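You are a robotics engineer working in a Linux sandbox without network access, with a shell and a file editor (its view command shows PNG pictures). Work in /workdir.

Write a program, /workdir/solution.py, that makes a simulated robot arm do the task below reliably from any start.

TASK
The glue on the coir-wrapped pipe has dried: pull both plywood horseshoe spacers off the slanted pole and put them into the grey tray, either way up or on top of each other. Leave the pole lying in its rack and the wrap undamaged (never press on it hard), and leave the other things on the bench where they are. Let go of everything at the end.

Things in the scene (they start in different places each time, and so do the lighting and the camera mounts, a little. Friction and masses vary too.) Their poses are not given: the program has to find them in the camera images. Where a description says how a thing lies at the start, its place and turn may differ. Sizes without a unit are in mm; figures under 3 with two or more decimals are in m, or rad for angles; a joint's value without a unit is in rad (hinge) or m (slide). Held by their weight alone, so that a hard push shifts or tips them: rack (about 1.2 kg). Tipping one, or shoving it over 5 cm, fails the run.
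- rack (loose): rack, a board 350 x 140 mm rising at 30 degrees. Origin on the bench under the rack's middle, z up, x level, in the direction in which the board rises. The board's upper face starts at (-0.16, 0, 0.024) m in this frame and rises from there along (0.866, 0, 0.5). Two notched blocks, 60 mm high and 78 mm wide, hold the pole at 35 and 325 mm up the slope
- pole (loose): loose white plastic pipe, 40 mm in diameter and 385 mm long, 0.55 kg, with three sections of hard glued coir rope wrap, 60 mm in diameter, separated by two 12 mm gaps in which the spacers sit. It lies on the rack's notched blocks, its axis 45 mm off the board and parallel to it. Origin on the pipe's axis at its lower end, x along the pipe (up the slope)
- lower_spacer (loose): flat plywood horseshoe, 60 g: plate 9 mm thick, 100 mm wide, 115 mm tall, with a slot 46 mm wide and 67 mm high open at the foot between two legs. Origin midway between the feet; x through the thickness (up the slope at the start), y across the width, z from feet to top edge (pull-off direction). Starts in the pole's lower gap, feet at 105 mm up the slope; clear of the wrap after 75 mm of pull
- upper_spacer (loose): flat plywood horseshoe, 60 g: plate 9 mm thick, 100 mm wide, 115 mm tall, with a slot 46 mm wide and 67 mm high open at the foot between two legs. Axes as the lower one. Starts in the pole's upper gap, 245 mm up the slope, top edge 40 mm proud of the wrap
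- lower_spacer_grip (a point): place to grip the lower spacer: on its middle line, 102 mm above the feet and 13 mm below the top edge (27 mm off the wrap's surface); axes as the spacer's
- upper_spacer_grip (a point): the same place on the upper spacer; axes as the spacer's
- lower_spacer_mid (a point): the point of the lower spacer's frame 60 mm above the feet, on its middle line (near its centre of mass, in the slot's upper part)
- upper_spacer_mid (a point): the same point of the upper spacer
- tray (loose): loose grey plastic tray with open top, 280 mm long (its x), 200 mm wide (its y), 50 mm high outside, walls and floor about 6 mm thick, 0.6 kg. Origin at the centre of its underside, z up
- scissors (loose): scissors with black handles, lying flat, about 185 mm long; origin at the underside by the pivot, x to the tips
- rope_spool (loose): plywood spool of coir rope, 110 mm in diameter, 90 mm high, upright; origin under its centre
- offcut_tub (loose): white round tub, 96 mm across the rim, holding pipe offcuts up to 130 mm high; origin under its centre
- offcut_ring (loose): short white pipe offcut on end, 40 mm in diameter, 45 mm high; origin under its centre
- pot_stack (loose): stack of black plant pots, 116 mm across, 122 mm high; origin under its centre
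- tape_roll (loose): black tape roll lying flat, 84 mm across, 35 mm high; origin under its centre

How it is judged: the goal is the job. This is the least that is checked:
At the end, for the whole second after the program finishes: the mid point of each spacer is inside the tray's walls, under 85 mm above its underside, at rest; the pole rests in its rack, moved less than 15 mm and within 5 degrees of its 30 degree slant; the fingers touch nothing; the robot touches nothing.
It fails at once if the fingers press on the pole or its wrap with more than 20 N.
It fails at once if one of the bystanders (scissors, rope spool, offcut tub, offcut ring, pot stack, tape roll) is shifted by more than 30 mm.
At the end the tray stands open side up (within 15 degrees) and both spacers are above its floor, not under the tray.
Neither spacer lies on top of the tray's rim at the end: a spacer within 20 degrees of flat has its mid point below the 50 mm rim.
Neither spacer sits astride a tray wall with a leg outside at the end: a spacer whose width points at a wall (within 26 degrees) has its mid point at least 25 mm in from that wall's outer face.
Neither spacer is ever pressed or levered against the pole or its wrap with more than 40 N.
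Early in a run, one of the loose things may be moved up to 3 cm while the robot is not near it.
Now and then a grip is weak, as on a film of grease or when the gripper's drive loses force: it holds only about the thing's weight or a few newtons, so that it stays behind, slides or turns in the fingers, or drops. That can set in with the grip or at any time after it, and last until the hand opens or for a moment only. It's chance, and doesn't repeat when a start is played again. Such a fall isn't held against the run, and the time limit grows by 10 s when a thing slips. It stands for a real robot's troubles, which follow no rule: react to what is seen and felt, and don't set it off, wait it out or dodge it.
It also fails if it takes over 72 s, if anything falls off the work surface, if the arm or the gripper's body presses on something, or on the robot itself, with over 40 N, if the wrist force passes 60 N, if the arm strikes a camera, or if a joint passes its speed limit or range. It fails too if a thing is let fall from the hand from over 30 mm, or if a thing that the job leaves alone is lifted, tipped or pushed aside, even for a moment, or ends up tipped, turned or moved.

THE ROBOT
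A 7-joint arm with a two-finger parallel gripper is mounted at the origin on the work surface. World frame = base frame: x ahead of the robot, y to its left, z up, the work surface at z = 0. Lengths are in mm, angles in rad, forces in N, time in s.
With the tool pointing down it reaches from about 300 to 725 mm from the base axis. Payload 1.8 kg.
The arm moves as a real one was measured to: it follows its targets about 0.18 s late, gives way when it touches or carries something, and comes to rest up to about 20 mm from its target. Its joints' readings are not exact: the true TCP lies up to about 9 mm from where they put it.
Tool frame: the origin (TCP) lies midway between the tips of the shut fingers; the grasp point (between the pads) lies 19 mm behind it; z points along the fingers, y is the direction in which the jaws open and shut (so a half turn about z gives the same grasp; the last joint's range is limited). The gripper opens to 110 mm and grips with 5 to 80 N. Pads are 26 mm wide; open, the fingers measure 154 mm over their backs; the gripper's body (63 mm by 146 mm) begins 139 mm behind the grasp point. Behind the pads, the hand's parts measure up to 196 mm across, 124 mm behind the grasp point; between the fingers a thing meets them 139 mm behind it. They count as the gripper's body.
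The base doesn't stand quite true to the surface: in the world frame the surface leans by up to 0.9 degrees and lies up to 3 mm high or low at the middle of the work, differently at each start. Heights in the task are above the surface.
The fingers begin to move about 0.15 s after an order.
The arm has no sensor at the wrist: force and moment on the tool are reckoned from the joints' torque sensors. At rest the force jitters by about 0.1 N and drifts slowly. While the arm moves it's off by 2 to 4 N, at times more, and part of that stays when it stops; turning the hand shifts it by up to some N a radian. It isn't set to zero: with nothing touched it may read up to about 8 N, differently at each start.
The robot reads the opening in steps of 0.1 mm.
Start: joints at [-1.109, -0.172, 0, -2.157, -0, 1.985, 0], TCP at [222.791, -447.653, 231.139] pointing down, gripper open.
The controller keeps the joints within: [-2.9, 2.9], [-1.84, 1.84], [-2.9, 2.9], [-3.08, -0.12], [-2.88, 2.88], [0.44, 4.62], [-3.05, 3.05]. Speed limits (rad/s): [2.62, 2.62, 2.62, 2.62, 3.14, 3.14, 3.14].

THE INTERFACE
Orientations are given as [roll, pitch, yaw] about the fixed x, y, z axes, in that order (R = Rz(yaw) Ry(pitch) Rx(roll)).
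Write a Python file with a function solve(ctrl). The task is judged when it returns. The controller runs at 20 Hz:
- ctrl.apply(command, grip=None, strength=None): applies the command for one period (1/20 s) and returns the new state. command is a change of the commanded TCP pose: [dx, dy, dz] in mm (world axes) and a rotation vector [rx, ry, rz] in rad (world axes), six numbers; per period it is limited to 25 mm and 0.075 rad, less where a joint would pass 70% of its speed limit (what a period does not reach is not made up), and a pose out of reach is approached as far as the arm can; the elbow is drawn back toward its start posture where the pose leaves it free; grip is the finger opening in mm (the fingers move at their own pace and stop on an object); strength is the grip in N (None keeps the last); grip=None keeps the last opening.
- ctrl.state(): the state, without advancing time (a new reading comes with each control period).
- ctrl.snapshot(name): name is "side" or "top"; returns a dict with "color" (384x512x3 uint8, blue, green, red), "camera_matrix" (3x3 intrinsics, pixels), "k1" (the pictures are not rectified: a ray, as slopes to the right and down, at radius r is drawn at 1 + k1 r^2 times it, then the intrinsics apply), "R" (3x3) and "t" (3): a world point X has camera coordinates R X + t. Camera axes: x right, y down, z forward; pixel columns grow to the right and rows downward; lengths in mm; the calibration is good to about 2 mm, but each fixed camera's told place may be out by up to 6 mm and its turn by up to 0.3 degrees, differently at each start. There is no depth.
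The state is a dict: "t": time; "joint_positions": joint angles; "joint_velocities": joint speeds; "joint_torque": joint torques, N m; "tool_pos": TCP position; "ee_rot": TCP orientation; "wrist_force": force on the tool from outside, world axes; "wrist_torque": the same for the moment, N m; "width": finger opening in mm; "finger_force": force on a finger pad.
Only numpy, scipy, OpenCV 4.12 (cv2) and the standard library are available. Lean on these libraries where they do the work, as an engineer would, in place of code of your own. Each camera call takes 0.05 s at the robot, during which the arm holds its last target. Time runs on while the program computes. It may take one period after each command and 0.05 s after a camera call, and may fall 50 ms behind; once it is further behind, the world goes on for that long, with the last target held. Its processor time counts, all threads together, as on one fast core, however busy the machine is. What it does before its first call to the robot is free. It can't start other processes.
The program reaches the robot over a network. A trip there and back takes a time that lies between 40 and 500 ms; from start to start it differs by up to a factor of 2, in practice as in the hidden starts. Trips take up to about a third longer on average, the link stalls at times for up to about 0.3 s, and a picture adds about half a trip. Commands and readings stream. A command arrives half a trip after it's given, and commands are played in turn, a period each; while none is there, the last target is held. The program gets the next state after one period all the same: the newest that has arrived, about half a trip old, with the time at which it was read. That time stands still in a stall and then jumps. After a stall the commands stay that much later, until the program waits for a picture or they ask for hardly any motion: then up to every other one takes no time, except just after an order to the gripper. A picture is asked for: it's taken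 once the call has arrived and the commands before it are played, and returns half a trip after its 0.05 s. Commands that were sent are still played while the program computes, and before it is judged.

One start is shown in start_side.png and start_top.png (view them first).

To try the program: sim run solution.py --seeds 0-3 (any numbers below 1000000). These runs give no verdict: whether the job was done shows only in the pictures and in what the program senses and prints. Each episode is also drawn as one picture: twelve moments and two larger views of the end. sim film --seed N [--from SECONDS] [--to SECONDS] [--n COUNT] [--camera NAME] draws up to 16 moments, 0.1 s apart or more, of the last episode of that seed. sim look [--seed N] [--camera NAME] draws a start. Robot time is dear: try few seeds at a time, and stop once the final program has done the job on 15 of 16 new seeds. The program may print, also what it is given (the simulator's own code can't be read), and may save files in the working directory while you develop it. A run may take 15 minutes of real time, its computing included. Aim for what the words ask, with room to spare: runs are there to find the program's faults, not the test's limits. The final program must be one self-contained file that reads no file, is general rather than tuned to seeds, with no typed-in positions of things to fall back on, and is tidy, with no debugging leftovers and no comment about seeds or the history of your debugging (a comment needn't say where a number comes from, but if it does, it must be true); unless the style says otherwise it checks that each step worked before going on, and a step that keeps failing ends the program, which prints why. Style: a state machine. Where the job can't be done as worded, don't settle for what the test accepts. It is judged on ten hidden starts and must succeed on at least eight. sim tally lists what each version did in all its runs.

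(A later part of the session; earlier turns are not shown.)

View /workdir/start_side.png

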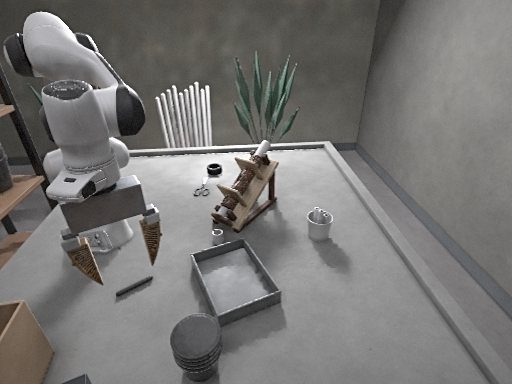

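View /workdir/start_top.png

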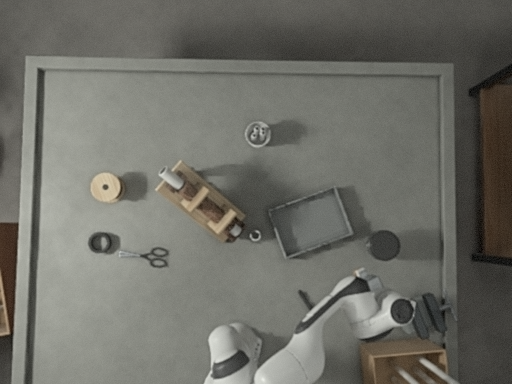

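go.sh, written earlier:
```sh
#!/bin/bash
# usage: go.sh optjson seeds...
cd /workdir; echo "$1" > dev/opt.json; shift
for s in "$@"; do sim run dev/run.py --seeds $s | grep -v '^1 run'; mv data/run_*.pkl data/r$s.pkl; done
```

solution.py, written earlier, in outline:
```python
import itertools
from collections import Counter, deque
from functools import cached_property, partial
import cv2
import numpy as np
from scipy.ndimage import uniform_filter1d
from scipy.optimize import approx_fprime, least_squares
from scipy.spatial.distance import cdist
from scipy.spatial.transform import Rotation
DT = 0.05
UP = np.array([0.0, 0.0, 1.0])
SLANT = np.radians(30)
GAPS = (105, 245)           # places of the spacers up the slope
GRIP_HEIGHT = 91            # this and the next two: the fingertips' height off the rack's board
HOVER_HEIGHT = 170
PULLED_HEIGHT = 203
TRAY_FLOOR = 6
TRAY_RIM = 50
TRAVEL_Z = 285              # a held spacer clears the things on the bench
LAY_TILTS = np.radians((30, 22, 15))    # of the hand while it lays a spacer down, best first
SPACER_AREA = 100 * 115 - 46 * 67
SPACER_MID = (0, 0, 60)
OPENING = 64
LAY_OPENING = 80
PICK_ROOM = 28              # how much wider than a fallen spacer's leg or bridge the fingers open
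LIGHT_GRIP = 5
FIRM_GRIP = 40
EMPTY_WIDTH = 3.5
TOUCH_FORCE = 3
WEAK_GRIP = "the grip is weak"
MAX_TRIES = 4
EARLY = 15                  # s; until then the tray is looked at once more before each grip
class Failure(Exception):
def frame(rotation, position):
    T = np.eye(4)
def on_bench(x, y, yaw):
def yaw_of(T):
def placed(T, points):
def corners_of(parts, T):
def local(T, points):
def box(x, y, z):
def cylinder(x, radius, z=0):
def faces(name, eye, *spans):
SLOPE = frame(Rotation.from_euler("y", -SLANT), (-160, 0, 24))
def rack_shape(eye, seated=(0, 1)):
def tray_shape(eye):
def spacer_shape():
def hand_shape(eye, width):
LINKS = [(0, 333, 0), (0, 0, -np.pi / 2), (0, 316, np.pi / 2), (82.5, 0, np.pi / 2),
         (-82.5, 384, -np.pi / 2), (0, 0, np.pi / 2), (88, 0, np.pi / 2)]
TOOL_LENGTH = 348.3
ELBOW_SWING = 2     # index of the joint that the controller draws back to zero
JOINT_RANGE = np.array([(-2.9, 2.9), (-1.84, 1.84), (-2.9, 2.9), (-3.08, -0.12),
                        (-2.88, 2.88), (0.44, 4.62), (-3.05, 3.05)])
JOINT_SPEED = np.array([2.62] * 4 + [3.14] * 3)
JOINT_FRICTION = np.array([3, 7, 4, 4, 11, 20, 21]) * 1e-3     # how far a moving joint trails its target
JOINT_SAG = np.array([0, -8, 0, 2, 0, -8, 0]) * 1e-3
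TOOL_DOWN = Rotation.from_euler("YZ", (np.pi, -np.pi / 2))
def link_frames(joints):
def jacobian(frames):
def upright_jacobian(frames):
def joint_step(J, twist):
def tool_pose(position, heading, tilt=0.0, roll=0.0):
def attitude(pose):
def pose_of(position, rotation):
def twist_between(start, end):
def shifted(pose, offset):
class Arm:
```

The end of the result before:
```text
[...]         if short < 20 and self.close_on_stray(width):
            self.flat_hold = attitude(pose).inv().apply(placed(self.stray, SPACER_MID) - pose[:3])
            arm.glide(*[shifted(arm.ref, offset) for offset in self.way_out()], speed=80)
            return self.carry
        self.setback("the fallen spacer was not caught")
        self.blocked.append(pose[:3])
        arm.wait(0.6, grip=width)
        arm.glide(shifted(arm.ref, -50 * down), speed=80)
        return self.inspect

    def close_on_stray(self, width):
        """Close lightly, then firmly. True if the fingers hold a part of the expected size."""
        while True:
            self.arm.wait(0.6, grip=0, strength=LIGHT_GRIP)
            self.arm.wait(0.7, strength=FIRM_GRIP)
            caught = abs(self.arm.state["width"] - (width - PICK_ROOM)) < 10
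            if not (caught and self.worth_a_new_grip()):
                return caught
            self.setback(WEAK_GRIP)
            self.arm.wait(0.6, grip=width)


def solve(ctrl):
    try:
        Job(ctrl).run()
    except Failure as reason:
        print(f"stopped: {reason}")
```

```bash
cd /workdir && cat dev/go.sh; cat dev/run.py | head -80; dev/go.sh '{"v":0}' 102 2>&1 | tail -5; sim run solution.py --seeds 102 2>&1 | tail -8; sim tally | tail -2
```

```text
#!/bin/bash
# usage: go.sh optjson seeds...
cd /workdir; echo "$1" > dev/opt.json; shift
for s in "$@"; do sim run dev/run.py --seeds $s | grep -v '^1 run'; mv data/run_*.pkl data/r$s.pkl; done
import sys,pickle,time,os,json,importlib,traceback
sys.path.insert(0,'/workdir')
import numpy as np
import solution as S
importlib.reload(S)
np.set_printoptions(precision=1,suppress=True,linewidth=200)
OPT=json.load(open('/workdir/dev/opt.json'))
class C:
    def __init__(s,c): s.c=c;s.log=[];s.pics=[];s.tag='';s.job=None;s.k=0;s.drop=0;s.cnt={}
    def state(s): return s.c.state()
    def apply(s,cmd,g=None,st=None):
        s.k+=1
        for tag,nth,k in OPT.get('drop',[]):
            if s.tag==tag and s.cnt[tag]==nth and s.k==k: s.drop=1
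        if s.drop:
            g=30 if s.drop<6 else 0;s.drop=(s.drop+1)%12
        if OPT.get('mid') and s.tag=='pull' and s.k in(18,28): s.pics.append(('mid','top',s.c.snapshot('top'),s.c.state()));s.pics.append(('mid','side',s.c.snapshot('side'),s.c.state()))
        if OPT.get('lose') and s.tag=='hover' and s.cnt['hover']==2 and 25<s.k<29: cmd=cmd*0
        r=s.c.apply(cmd,g,st)
        if s.drop: r=dict(r,width=7.0 if s.drop<8 else 0.4,finger_force=40.)
        s.log.append((s.tag,s.job.arm.ref.copy(),s.job.arm.bias.copy(),r,g));return r
    def snapshot(s,n):
        r=s.c.snapshot(n);s.pics.append((s.tag,n,r,s.c.state()));return r
def solve(ctrl):
    c=C(ctrl);j=c.job=S.Job(c);st=j.survey;out=[];ev=[]
    try:
        while st:
            c.tag=st.__name__;c.k=0;c.cnt[c.tag]=c.cnt.get(c.tag,0)+1;n0=len(c.log);f0=j.arm.force
            if c.tag=='pinch' and OPT.get('probe'):
                a=j.arm;F=j.rack@S.SLOPE;p=a.ref
                a.glide(j.over_gap(60),speed=10,stop=lambda:a.state['finger_force']>.3 or (a.force-f0)@F[:3,2]>3);print('PROBE',S.local(F,a.position))
                a.glide(j.over_gap(110),speed=50);a.wait(.3);a.glide(p,speed=30);a.settle((4,1.5,2.5),2);a.wait(.5);f0=a.force;n0=len(c.log)
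            st=st();t=c.state()['t'];x=''
            F=j.rack@S.SLOPE;L=c.log[n0:]
            if c.tag in('pinch','pull','straddle') and L:
                f=np.array([F[:3,:3].T@(l[3]['wrist_force']-f0) for l in L]);x=f" at{S.local(F,j.arm.position)} f{f.min(0)}{f.max(0)} w{j.arm.state['width']:.1f} ff{j.arm.state['finger_force']:.0f}"
            if c.tag=='touch_down': x=f" at{S.local(j.tray,j.arm.position)} ang{j.arm.ref[3:5]} q{j.arm.state['joint_positions']}"
            if c.tag=='inspect': x=f" seated{j.seated} del{j.delivered} wood{j.wood_seen:.2f} stray {None if j.stray is None else (S.placed(j.stray,S.SPACER_MID),round(abs(j.stray[2,0]),2))}"
            if c.tag=='pick_up': x=f" w{j.arm.state['width']:.1f} zmin{min(l[3]['tool_pos'][2] for l in L):.1f} ref{j.arm.ref}"
            if c.tag in('hover','survey'): x=f" rack{j.rack[:3,3]} {np.degrees(S.yaw_of(j.rack)):.1f} tray{j.tray[:3,3]} sh{j.shifts.ravel()}"
            out.append(f"{c.tag} {t:.1f}{x}");ev.append((c.tag,t,j.rack,j.tray,j.shifts.copy(),list(j.seated)))
    except S.Failure as e: out.append(f'FAIL {e}')
    except Exception: out.append(traceback.format_exc())
    print('\n'.join(out) if OPT.get('v',1) else ' | '.join(' '.join(o.split()[:2]) if 'Trace' not in o and 'FAIL' not in o else o for o in out))
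    pickle.dump((c.log,c.pics,ev),open('/workdir/data/run_%.2f.pkl'%time.time(),'wb'))
  printed:
    12.9 s: the grip is weak
    both spacers are in the tray
    survey 1.2 | hover 6.7 | straddle 10.4 | pinch 13.4 | pinch 15.3 | pull 17.8 | carry 21.3 | touch_down 24.6 | lay_down 28.6 | hover 33.7 | straddle 35.9 | pinch 37.8 | pull 40.3 | carry 44.1 | touch_down 46.7 | lay_down 50.7 | inspect 55.5
seed 102 drawn, picture: /workdir/pics/film_56_102.png
seed 102: ran (62.88 s, 1.77 s of it while the program computed)
  peaks (forces smoothed over 0.04 s; joint_speed as a share of its limit): {'wrist_N': 5.68, 'joint_speed': 0.38}
  printed:
    35.2 s: the grip is weak
    41.2 s: the grip is weak
    both spacers are in the tray
seed 102 drawn, picture: /workdir/pics/film_57_102.png
1 run
version 10, dev/run.py: 11 runs, on seeds 3,9,12,102,203; peak wrist force 11 N, highest fall 78 mm, largest shift of a thing to be left alone 4 mm
version 11, solution.py as it stands: 2 runs, on seeds 3,102; peak wrist force 6 N, highest fall 8 mm, largest shift of a thing to be left alone 2 mm
```

```bash
cd /workdir && ls -lt data | head -20; cat > dev/df.py <<'E'
import sys,pickle,cv2,numpy as np
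rows=[]
for s in sys.argv[1:]:
    log,pics,ev=pickle.load(open(f'/workdir/data/r{s}.pkl','rb'))
    row=[]
    for cam in('top','side'):
        P=[p for p in pics if p[1]==cam]
        a,b=P[0][2]['color'].astype(int),P[-1][2]['color'].astype(int)
        d=np.clip(128+3*(cv2.GaussianBlur(np.float32(b-a),(0,0),.7)),0,255).astype(np.uint8)
        row.append(d)
    row.insert(0,[p for p in pics if p[1]=='top'][-1][2]['color'])
    rows.append(np.hstack(row))
cv2.imwrite('/workdir/pics/z.png',np.vstack(rows))
E
python3 dev/df.py 203 9 12 102
```

View /workdir/pics/z.png

```text
total 165324
-rw-r--r-- 1 agent agent  6611484 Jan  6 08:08 r102.pkl
-rw-r--r-- 1 agent agent  6530458 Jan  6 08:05 r9.pkl
-rw-r--r-- 1 agent agent  6499425 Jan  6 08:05 r3.pkl
-rw-r--r-- 1 agent agent  6542163 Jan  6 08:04 r12.pkl
-rw-r--r-- 1 agent agent  6530447 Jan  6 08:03 r203.pkl
-rw-r--r-- 1 agent agent  6480445 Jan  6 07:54 r206.pkl
-rw-r--r-- 1 agent agent 12333269 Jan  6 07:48 r13.pkl
-rw-r--r-- 1 agent agent 11310879 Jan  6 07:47 r8.pkl
-rw-r--r-- 1 agent agent  9002796 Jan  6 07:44 r11.pkl
-rw-r--r-- 1 agent agent 10262236 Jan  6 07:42 r7.pkl
-rw-r--r-- 1 agent agent  8703024 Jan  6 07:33 r6.pkl
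-rw-r--r-- 1 agent agent  8718294 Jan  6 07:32 r5.pkl
-rw-r--r-- 1 agent agent  8676826 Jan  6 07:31 r4.pkl
-rw-r--r-- 1 agent agent  7861162 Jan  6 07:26 r2.pkl
-rw-r--r-- 1 agent agent  9896592 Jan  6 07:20 ex1.pkl
-rw-r--r-- 1 agent agent  9896592 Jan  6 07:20 ex.pkl
-rw-r--r-- 1 agent agent     1490 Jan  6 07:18 poses.pkl
-rw-r--r-- 1 agent agent  5028372 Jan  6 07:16 mv.pkl
-rw-r--r-- 1 agent agent  2361479 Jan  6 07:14 s11.pkl
```

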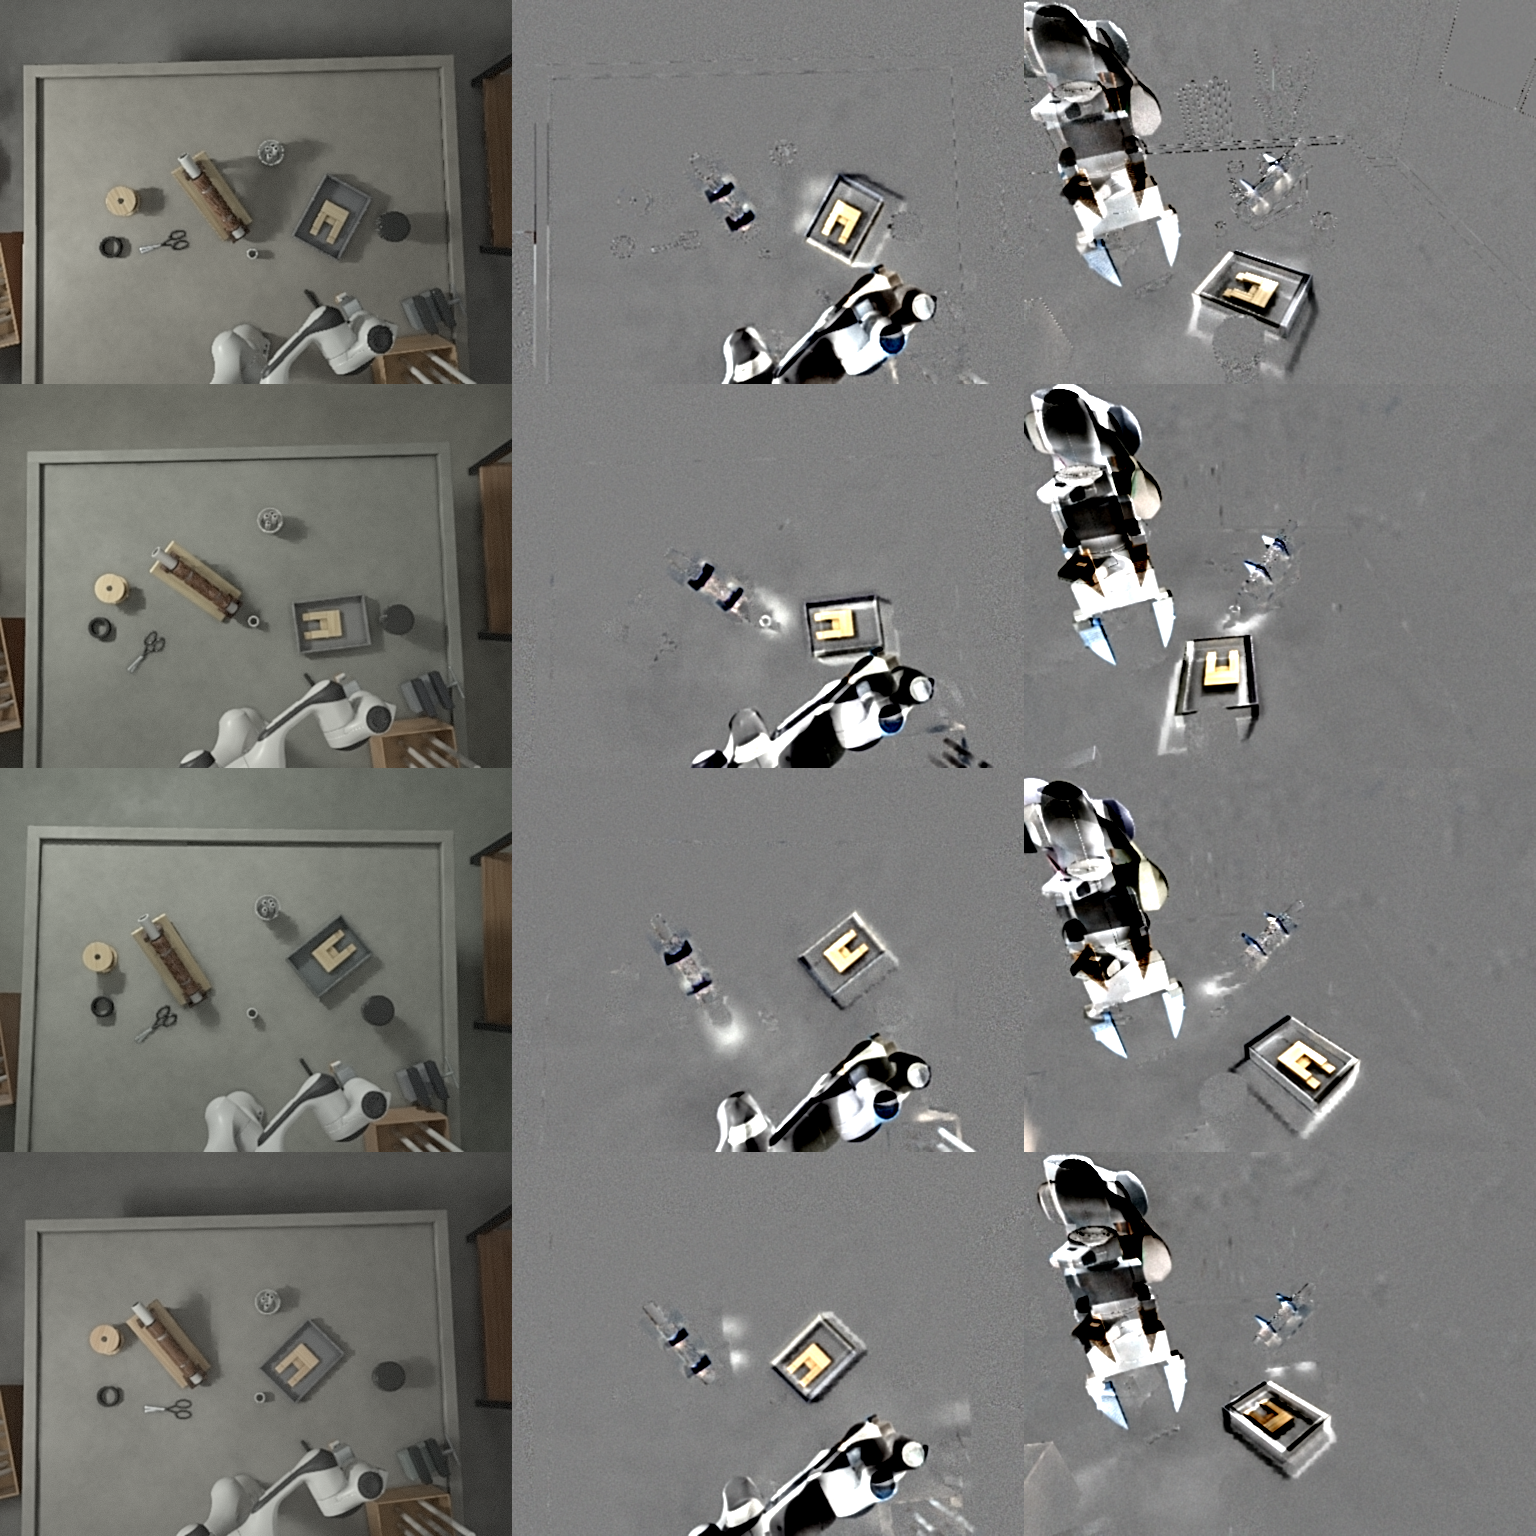

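```bash
cd /workdir && sim film --help; sim film --seed 200 --n 2 --camera top; cat dev/pole.py
```

```text
usage: sim film [-h] [--seed SEED] [--from START] [--to STOP] [--n N]
                [--camera CAMERA]

options:
  -h, --help       show this help message and exit
  --seed SEED
  --from START
  --to STOP
  --n N
  --camera CAMERA
picture: /workdir/pics/part_4_200.png
import sys,pickle,cv2,numpy as np
sys.path.insert(0,'.');import solution as S
np.set_printoptions(precision=1,suppress=True,linewidth=200)
for s in sys.argv[1:]:
    log,pics,ev=pickle.load(open(f'data/r{s}.pkl','rb'));sh=ev[1][4];F=ev[1][2]@S.SLOPE;out=[]
    v=S.View(pics[3][2],pics[3][3],sh[1]);c=tuple(map(float,v.project(S.placed(F,(385,0,45)))))
    g=lambda p,n:cv2.getRectSubPix(cv2.cvtColor(p[2]['color'],cv2.COLOR_BGR2GRAY),(n,n),c).astype(np.float32)
    for p in pics[5::2]:
        try:_,M=cv2.findTransformECC(g(pics[3],16),g(p,16),np.eye(2,3,dtype=np.float32),cv2.MOTION_TRANSLATION);out.append(f"{p[0][:4]}{M[:,2]*4.3}")
        except cv2.error: out.append('?')
    print(s,'pole tip shift mm',*out)
```

View /workdir/pics/part_4_200.png

```bash
cd /workdir && python3 dev/pole.py 203 9 12 102 3 206
```

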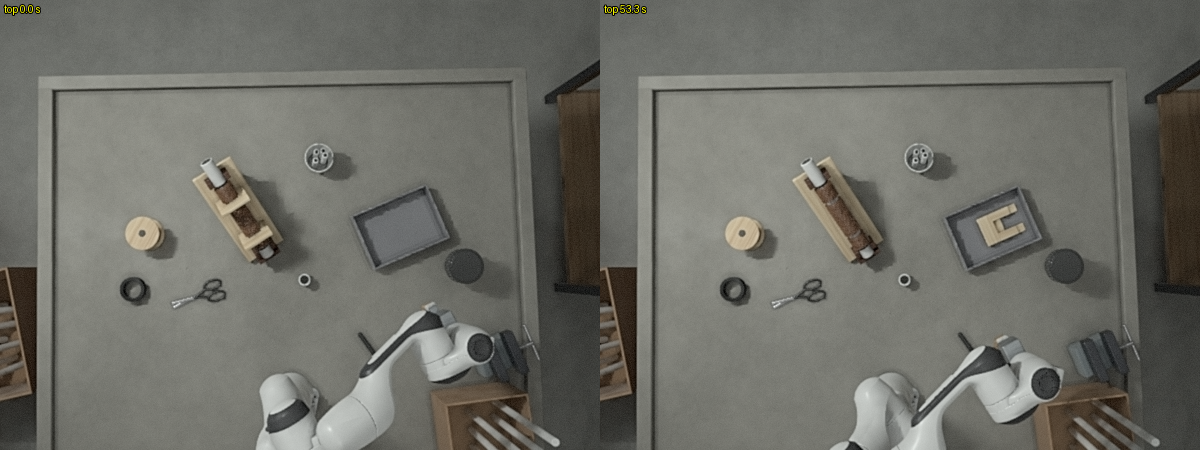

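```text
203 pole tip shift mm stra[ 0.1 -0.1] hove[ 0.2 -0. ] insp[0.2 0.1]
9 pole tip shift mm stra[ 0.7 -0.8] hove[-0.1 -0.2] insp[ 1.1 -0.8]
12 pole tip shift mm stra[-0.  -0.3] hove[-0.9 -0.6] insp[ 0.9 -0.5]
102 pole tip shift mm stra[0.  0.1] hove[-0.  -0.1] insp[1.  0.1]
3 pole tip shift mm stra[0.1 0. ] hove[ 0.1 -0.1] insp[0.4 0. ]
206 pole tip shift mm stra[ 0.6 -0.5] hove[1.3 0.1] insp[ 2.  -0.2]
```

```bash
cd /workdir && cat > dev/df2.py <<'E'
import sys,subprocess,cv2,numpy as np
T=[]
for s in sys.argv[1:]:
    p=subprocess.run(f'sim film --seed {s} --n 2 --camera top',shell=True,capture_output=True,text=True).stdout.split()[-1]
    im=cv2.imread(p).astype(np.float32);w=im.shape[1]//2
    d=np.clip(128+3*cv2.GaussianBlur(im[:,w:]-im[:,:w],(0,0),.6),0,255).astype(np.uint8)[110:340,90:510]
    d=cv2.resize(d,None,fx=1.3,fy=1.3);cv2.putText(d,s,(5,20),0,.7,(0,0,255),2);T.append(d)
while len(T)%3:T.append(T[0]*0)
cv2.imwrite('/workdir/pics/z.png',np.vstack([np.hstack(T[i:i+3]) for i in range(0,len(T),3)]))
E
python3 dev/df2.py 100 101 103 200 201 202 204 205 207
```

View /workdir/pics/z.png

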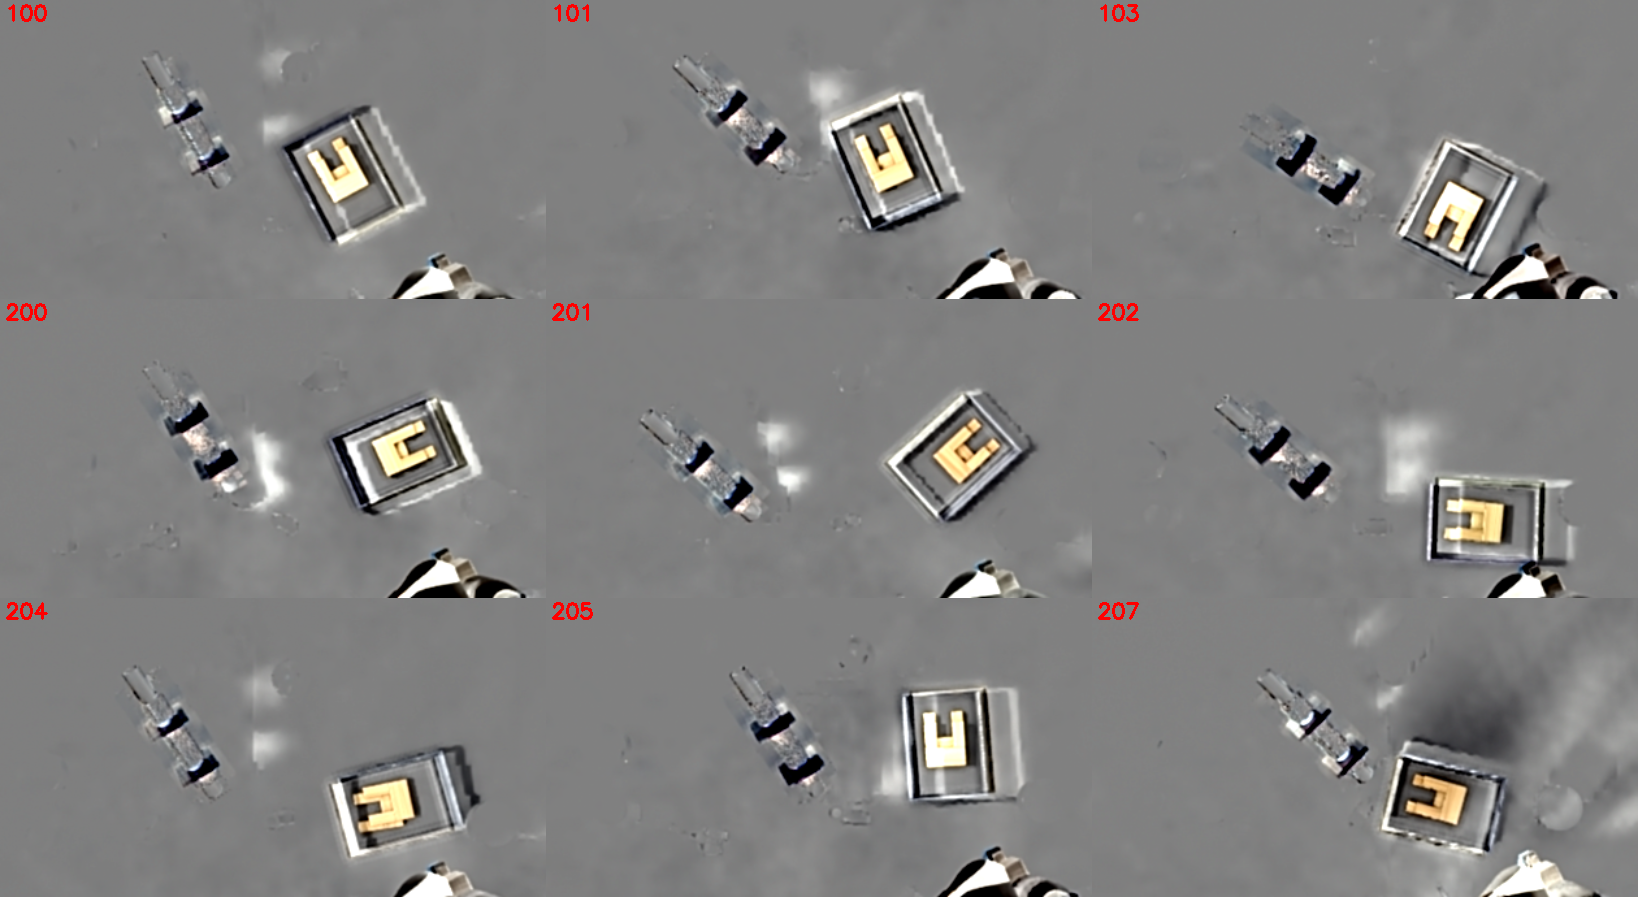

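```bash
cd /workdir && cat > dev/df3.py <<'E'
import sys,pickle,cv2,numpy as np
sys.path.insert(0,'.');import solution as S
np.set_printoptions(precision=1,suppress=True,linewidth=200)
rows=[]
for s in sys.argv[1:]:
    log,pics,ev=pickle.load(open(f'/workdir/data/r{s}.pkl','rb'))
    print(s,[(e[0],e[3][:2,3],round(np.degrees(S.yaw_of(e[3])),1)) for e in ev if e[0] in('hover','straddle','inspect')])
    P=[p for p in pics if p[1]=='top'];Q=[p for p in pics if p[1]=='side']
    sh=ev[1][4];row=[]
    for L,k,i0,c,n in((P,0,2,ev[-1][3][:3,3],140),(Q,1,2,ev[-1][3][:3,3],140),(P,0,0,S.placed(ev[1][2],(0,0,130)),120),(Q,1,0,S.placed(ev[1][2],(0,0,130)),120)):
        v=S.View(L[0][2],L[0][3],sh[k]);c=tuple(map(float,v.project(c)))
        a,b=(cv2.getRectSubPix(L[i][2]['color'],(n,n),c).astype(np.float32) for i in(i0,-1))
        row.append(cv2.resize(np.clip(128+3*(b-a),0,255).astype(np.uint8),(360,360),interpolation=cv2.INTER_CUBIC))
    rows.append(np.hstack(row))
cv2.imwrite('/workdir/pics/z.png',np.vstack(rows))
E
python3 dev/df3.py 206 9 12 102
```

View /workdir/pics/z.png

```text
206 [('hover', array([ 689.5, -184.2]), np.float64(69.5)), ('straddle', array([ 690.8, -184.5]), np.float64(69.7)), ('hover', array([ 687.5, -182.9]), np.float64(68.9)), ('straddle', array([ 687.5, -182.9]), np.float64(68.9)), ('inspect', array([ 686.9, -183.6]), np.float64(69.6))]
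9 [('hover', array([ 389.1, -353.1]), np.float64(95.7)), ('straddle', array([ 389.4, -351.6]), np.float64(95.4)), ('hover', array([ 389.4, -350.3]), np.float64(95.5)), ('straddle', array([ 389.4, -350.3]), np.float64(95.5)), ('inspect', array([ 389.7, -350.2]), np.float64(95.5))]
12 [('hover', array([ 605.4, -346. ]), np.float64(129.3)), ('straddle', array([ 605. , -346.3]), np.float64(129.3)), ('hover', array([ 605.2, -345.9]), np.float64(129.2)), ('straddle', array([ 605.2, -345.9]), np.float64(129.2)), ('inspect', array([ 605.9, -345.2]), np.float64(129.2))]
102 [('hover', array([ 516.4, -253.3]), np.float64(133.2)), ('straddle', array([ 516.4, -253.8]), np.float64(133.1)), ('hover', array([ 516.5, -253.6]), np.float64(133.7)), ('straddle', array([ 516.5, -253.6]), np.float64(133.7)), ('inspect', array([ 515.9, -255.7]), np.float64(134.0))]
```

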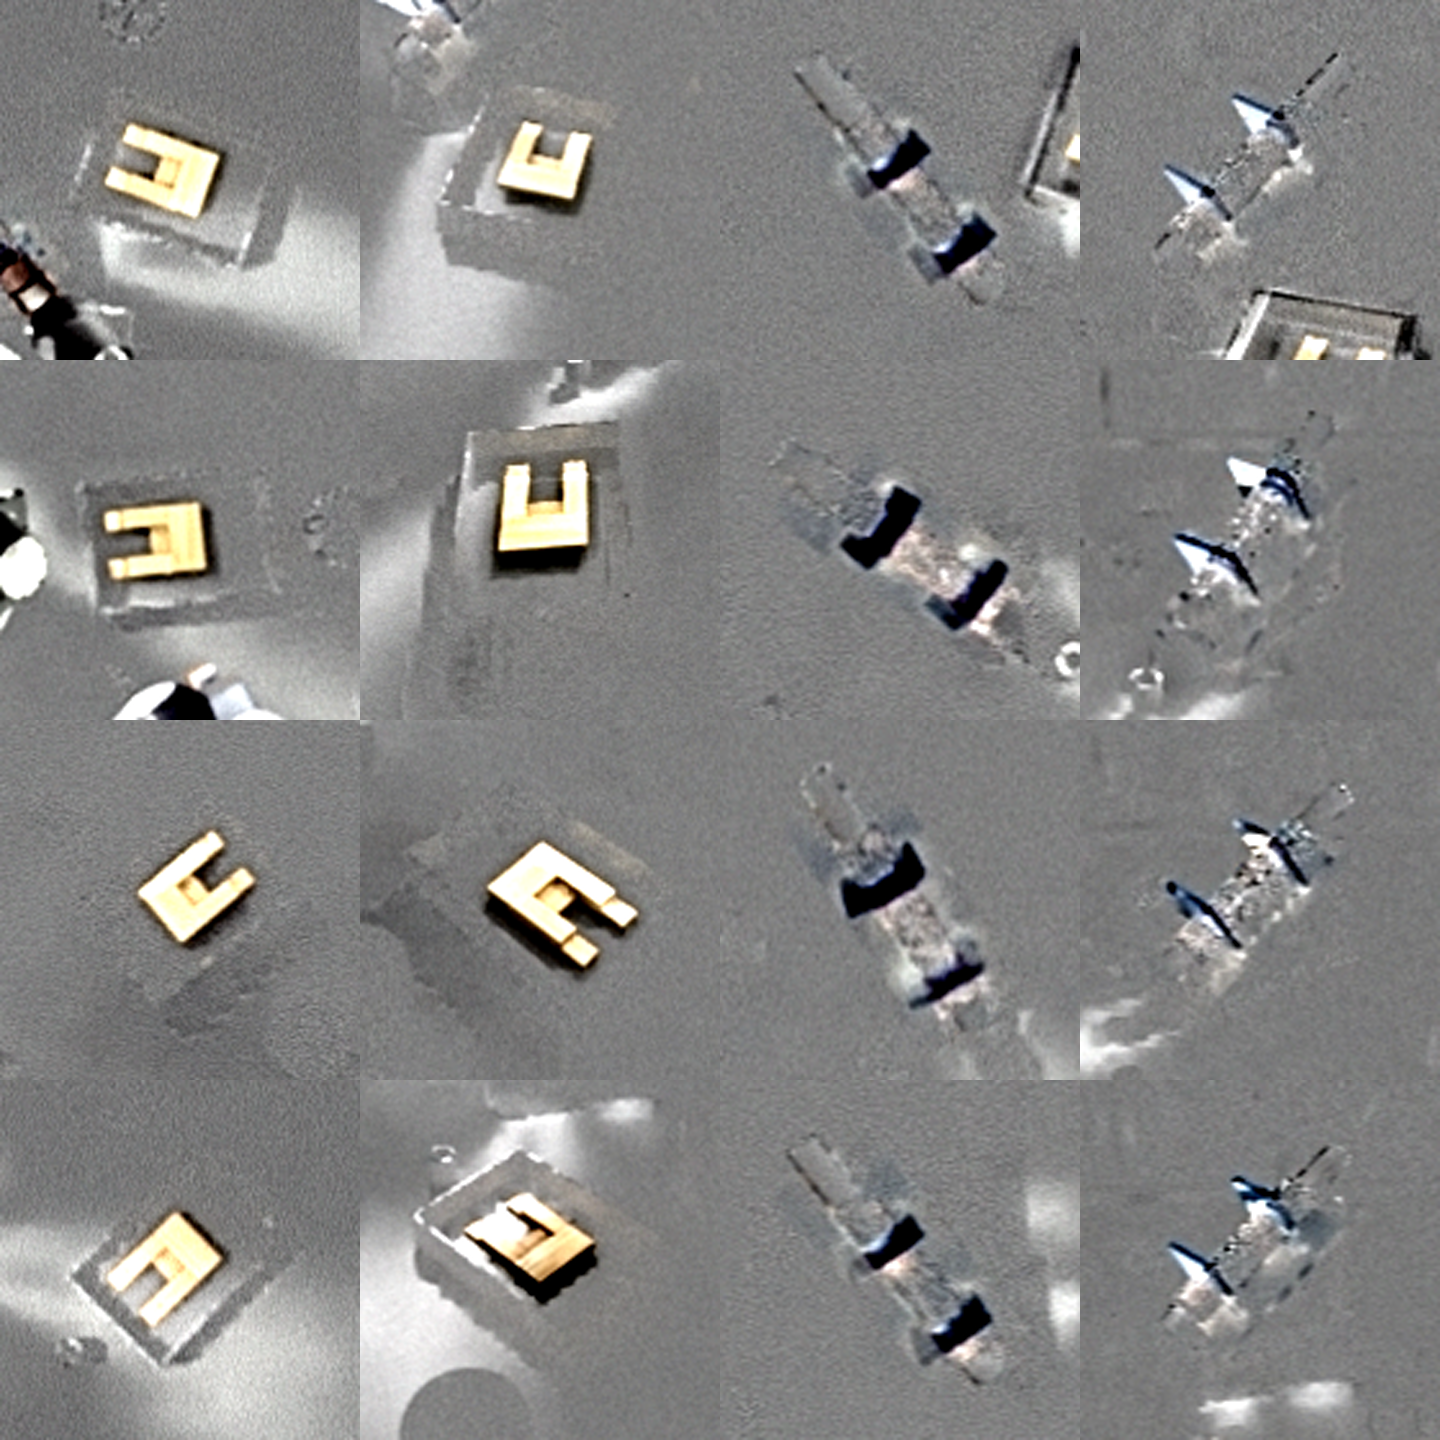

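```bash
cd /workdir && cat > dev/pf.py <<'E'
import sys,pickle,cv2,numpy as np
sys.path.insert(0,'.');import solution as S
import itertools
rows=[]
def plot(series,lim,title,marks):
    im=np.full((190,400,3),255,np.uint8)
    for y in np.arange(-lim,lim+1,2): cv2.line(im,(0,int(95-y*90/lim)),(400,int(95-y*90/lim)),(225,)*3 if y else (120,)*3)
    n=len(series)
    for m in marks: cv2.line(im,(int(m*400/n),0),(int(m*400/n),190),(150,)*3)
    for k,c in enumerate(((0,0,255),(0,160,0),(255,0,0))):
        if k<series.shape[1]: cv2.polylines(im,[np.int32(np.c_[np.arange(n)*400/n,95-series[:,k]*90/lim])],False,c,1,cv2.LINE_AA)
    cv2.putText(im,title,(3,12),0,.45,(0,0,0));cv2.rectangle(im,(0,0),(399,189),(0,0,0));return im
for s in sys.argv[1:]:
    log,pics,ev=pickle.load(open(f'/workdir/data/r{s}.pkl','rb'))
    F=ev[1][2]@S.SLOPE;G=[(k,list(g)) for k,g in itertools.groupby(log,lambda l:l[0])];row=[]
    for i,(k,g) in enumerate(G):
        if k=='pull' and G[i+1][0]=='carry':
            L=G[i-1][1][-40:]+g+G[i+1][1][:8];f=np.array([l[3]['wrist_force'] for l in L])@F[:3,:3];f-=f[4]
            p=S.local(F,np.array([l[3]['tool_pos'] for l in L]));p0=p[39].copy();p-=p0
            marks=[40]+[int(np.argmax(p[:,2]>h)) for h in(2,45,75)]
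            row+=[plot(f,8,f'{s} force x(r) y(g) n(b)',marks),plot(p[:,:2],8,f'pos from {p0.round(1)}',marks)]
    rows.append(np.hstack(row[:4]))
cv2.imwrite('/workdir/pics/z.png',np.vstack(rows))
E
python3 dev/pf.py 206 9 12 102 3 203
```

View /workdir/pics/z.png

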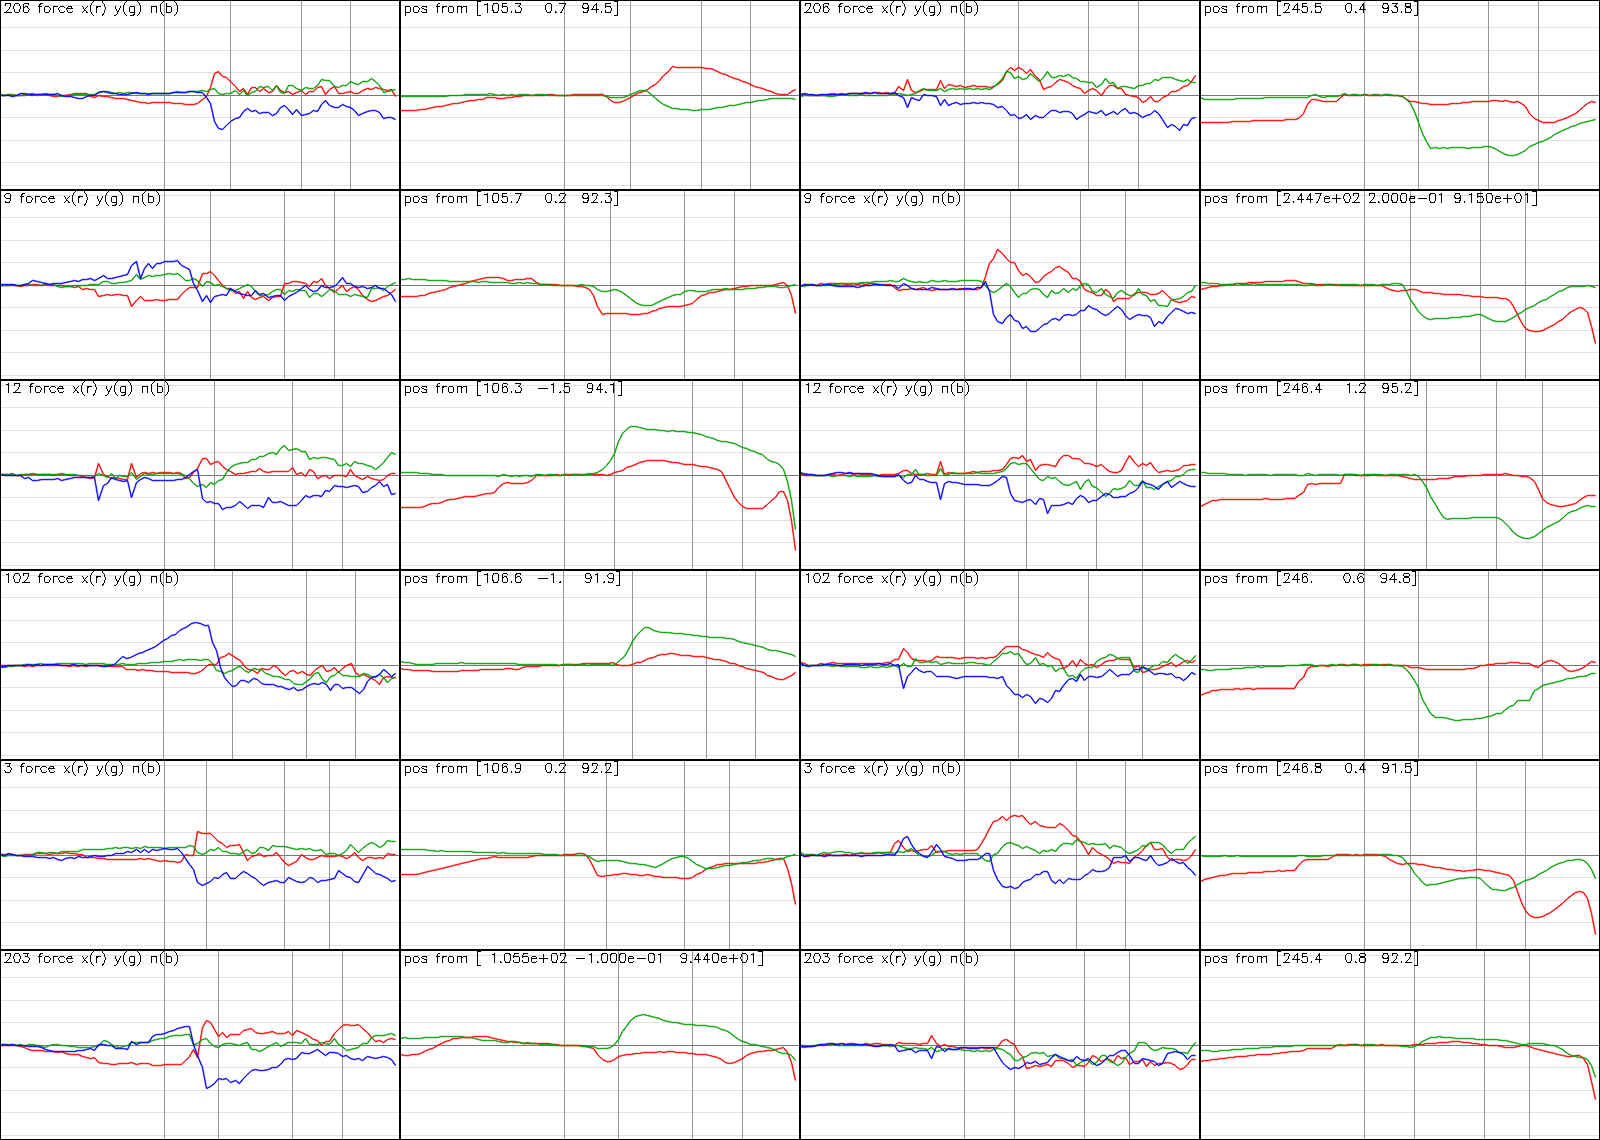

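```bash
cd /workdir && cat > dev/pj.py <<'E'
import sys,pickle,numpy as np,itertools
sys.path.insert(0,'.');import solution as S
np.set_printoptions(precision=1,suppress=True,linewidth=200)
for s in sys.argv[1:]:
    log,pics,ev=pickle.load(open(f'/workdir/data/r{s}.pkl','rb'))
    F=ev[1][2]@S.SLOPE;G=[(k,list(g)) for k,g in itertools.groupby(log,lambda l:l[0])]
    for i,(k,g) in enumerate(G):
        if k=='pull' and G[i+1][0]=='carry':
            q=np.array([l[3]['joint_positions'] for l in g]);p=S.local(F,np.array([l[3]['tool_pos'] for l in g]));p-=p[0]
            j=int(np.argmax(p[:,2]>15));J=S.jacobian(S.link_frames(q[0]))
            want=S.joint_step(J,np.append(F[:3,2]*p[j,2],[0,0,0]));got=q[j]-q[0]
            print(s,'p',p[j],'want',want*1e3,'excess',(got-want)*1e3,'lat',(F[:3,1]@J[:3])*(got-want))
E
python3 dev/pj.py 206 9 12 102 3 203
```

```text
206 p [ 0.9 -0.3 17.1] want [-24.1 -52.2   2.9 -13.9 -52.2 -37.   39.1] excess [ 22.1   6.5 -24.8  14.1 -34.2 -13.6  28.7] lat [ 10.6   0.6 -10.8  -4.1  -0.7   4.5  -0. ]
206 p [-0.9 -4.7 16.7] want [ -6.5 -39.2  -5.4  -7.6 -15.4 -32.7  11.1] excess [ 13.9   7.6 -22.1  10.8  -5.3  -7.9   9.8] lat [  8.3   0.4 -13.2  -2.2  -0.3   2.1  -0. ]
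9 p [-2.6 -1.5 16.9] want [-23.2 -46.   -2.7  -4.5 -46.  -40.6  31.2] excess [ 24.8   3.5 -26.7   4.3 -28.1   2.4  19.5] lat [ 9.2  0.5 -8.6 -1.8 -0.2 -0.8 -0. ]
9 p [-0.7 -3.  15.4] want [ -9.7 -33.7  -5.9  -1.4 -20.3 -33.6  13.7] excess [ 25.4   1.9 -22.5   1.2 -23.7  10.7  51.3] lat [ 12.5   0.1 -10.6  -0.4  -1.3  -3.5   0. ]
12 p [ 1.1  4.2 15.5] want [-31.9 -60.1  18.9 -12.1 -29.2 -49.8  23.7] excess [ 28.    3.  -28.   12.1 -51.2 -18.6  61.8] lat [ 14.3   0.1 -11.5  -1.    0.4   3.4   0. ]
12 p [-0.3 -3.9 15.8] want [ -4.4 -42.1  -1.   -7.9  -8.7 -34.4   7. ] excess [ 14.1   4.3 -18.9   8.7 -30.9  -9.3  38.4] lat [  8.9   0.1 -11.5  -0.6  -1.6   1.1  -0. ]
102 p [ 0.9  2.9 17.2] want [-45.1 -61.1  26.4 -15.2 -51.7 -47.4  40.2] excess [ 22.4   3.1 -22.6  14.6 -39.6 -23.   53.6] lat [11.6  0.1 -9.9 -2.5 -0.1  5.3  0. ]
102 p [-0.4 -4.7 16.5] want [ -5.5 -42.   -1.9  -8.6 -13.8 -33.6  10.4] excess [  8.8   5.5 -16.8   9.6  -8.   -9.4   7.9] lat [  5.6   0.1 -10.4  -1.   -0.5   1.6  -0. ]
3 p [-1.7 -0.8 15.4] want [-19.4 -39.6  -4.1  -2.2 -39.4 -36.7  26. ] excess [ 22.4   1.8 -23.5   2.1 -17.    2.8  13.1] lat [ 7.9  0.3 -7.2 -0.9 -0.  -1.   0. ]
3 p [-1.  -2.7 16.1] want [-10.4 -34.1  -6.7  -0.1 -21.4 -35.4  14.1] excess [ 23.8   0.9 -20.4   0.1 -22.1  11.2  48. ] lat [11.3  0.1 -9.3 -0.  -1.1 -3.7  0. ]
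203 p [-0.7  2.7 17.4] want [-43.5 -61.7  14.5  -8.9 -54.  -55.8  39.4] excess [ 24.9   1.6 -23.    8.9 -51.8 -12.5  65.3] lat [10.4  0.1 -7.  -2.7 -1.3  4.   0. ]
203 p [ 0.2  0.7 15.8] want [-14.  -40.8   1.1  -4.2 -25.5 -36.4  18.2] excess [ 12.9   1.6 -12.7   4.2  -5.2  -5.1   5.9] lat [ 7.   0.1 -6.3 -0.9 -0.3  1.3 -0. ]
```

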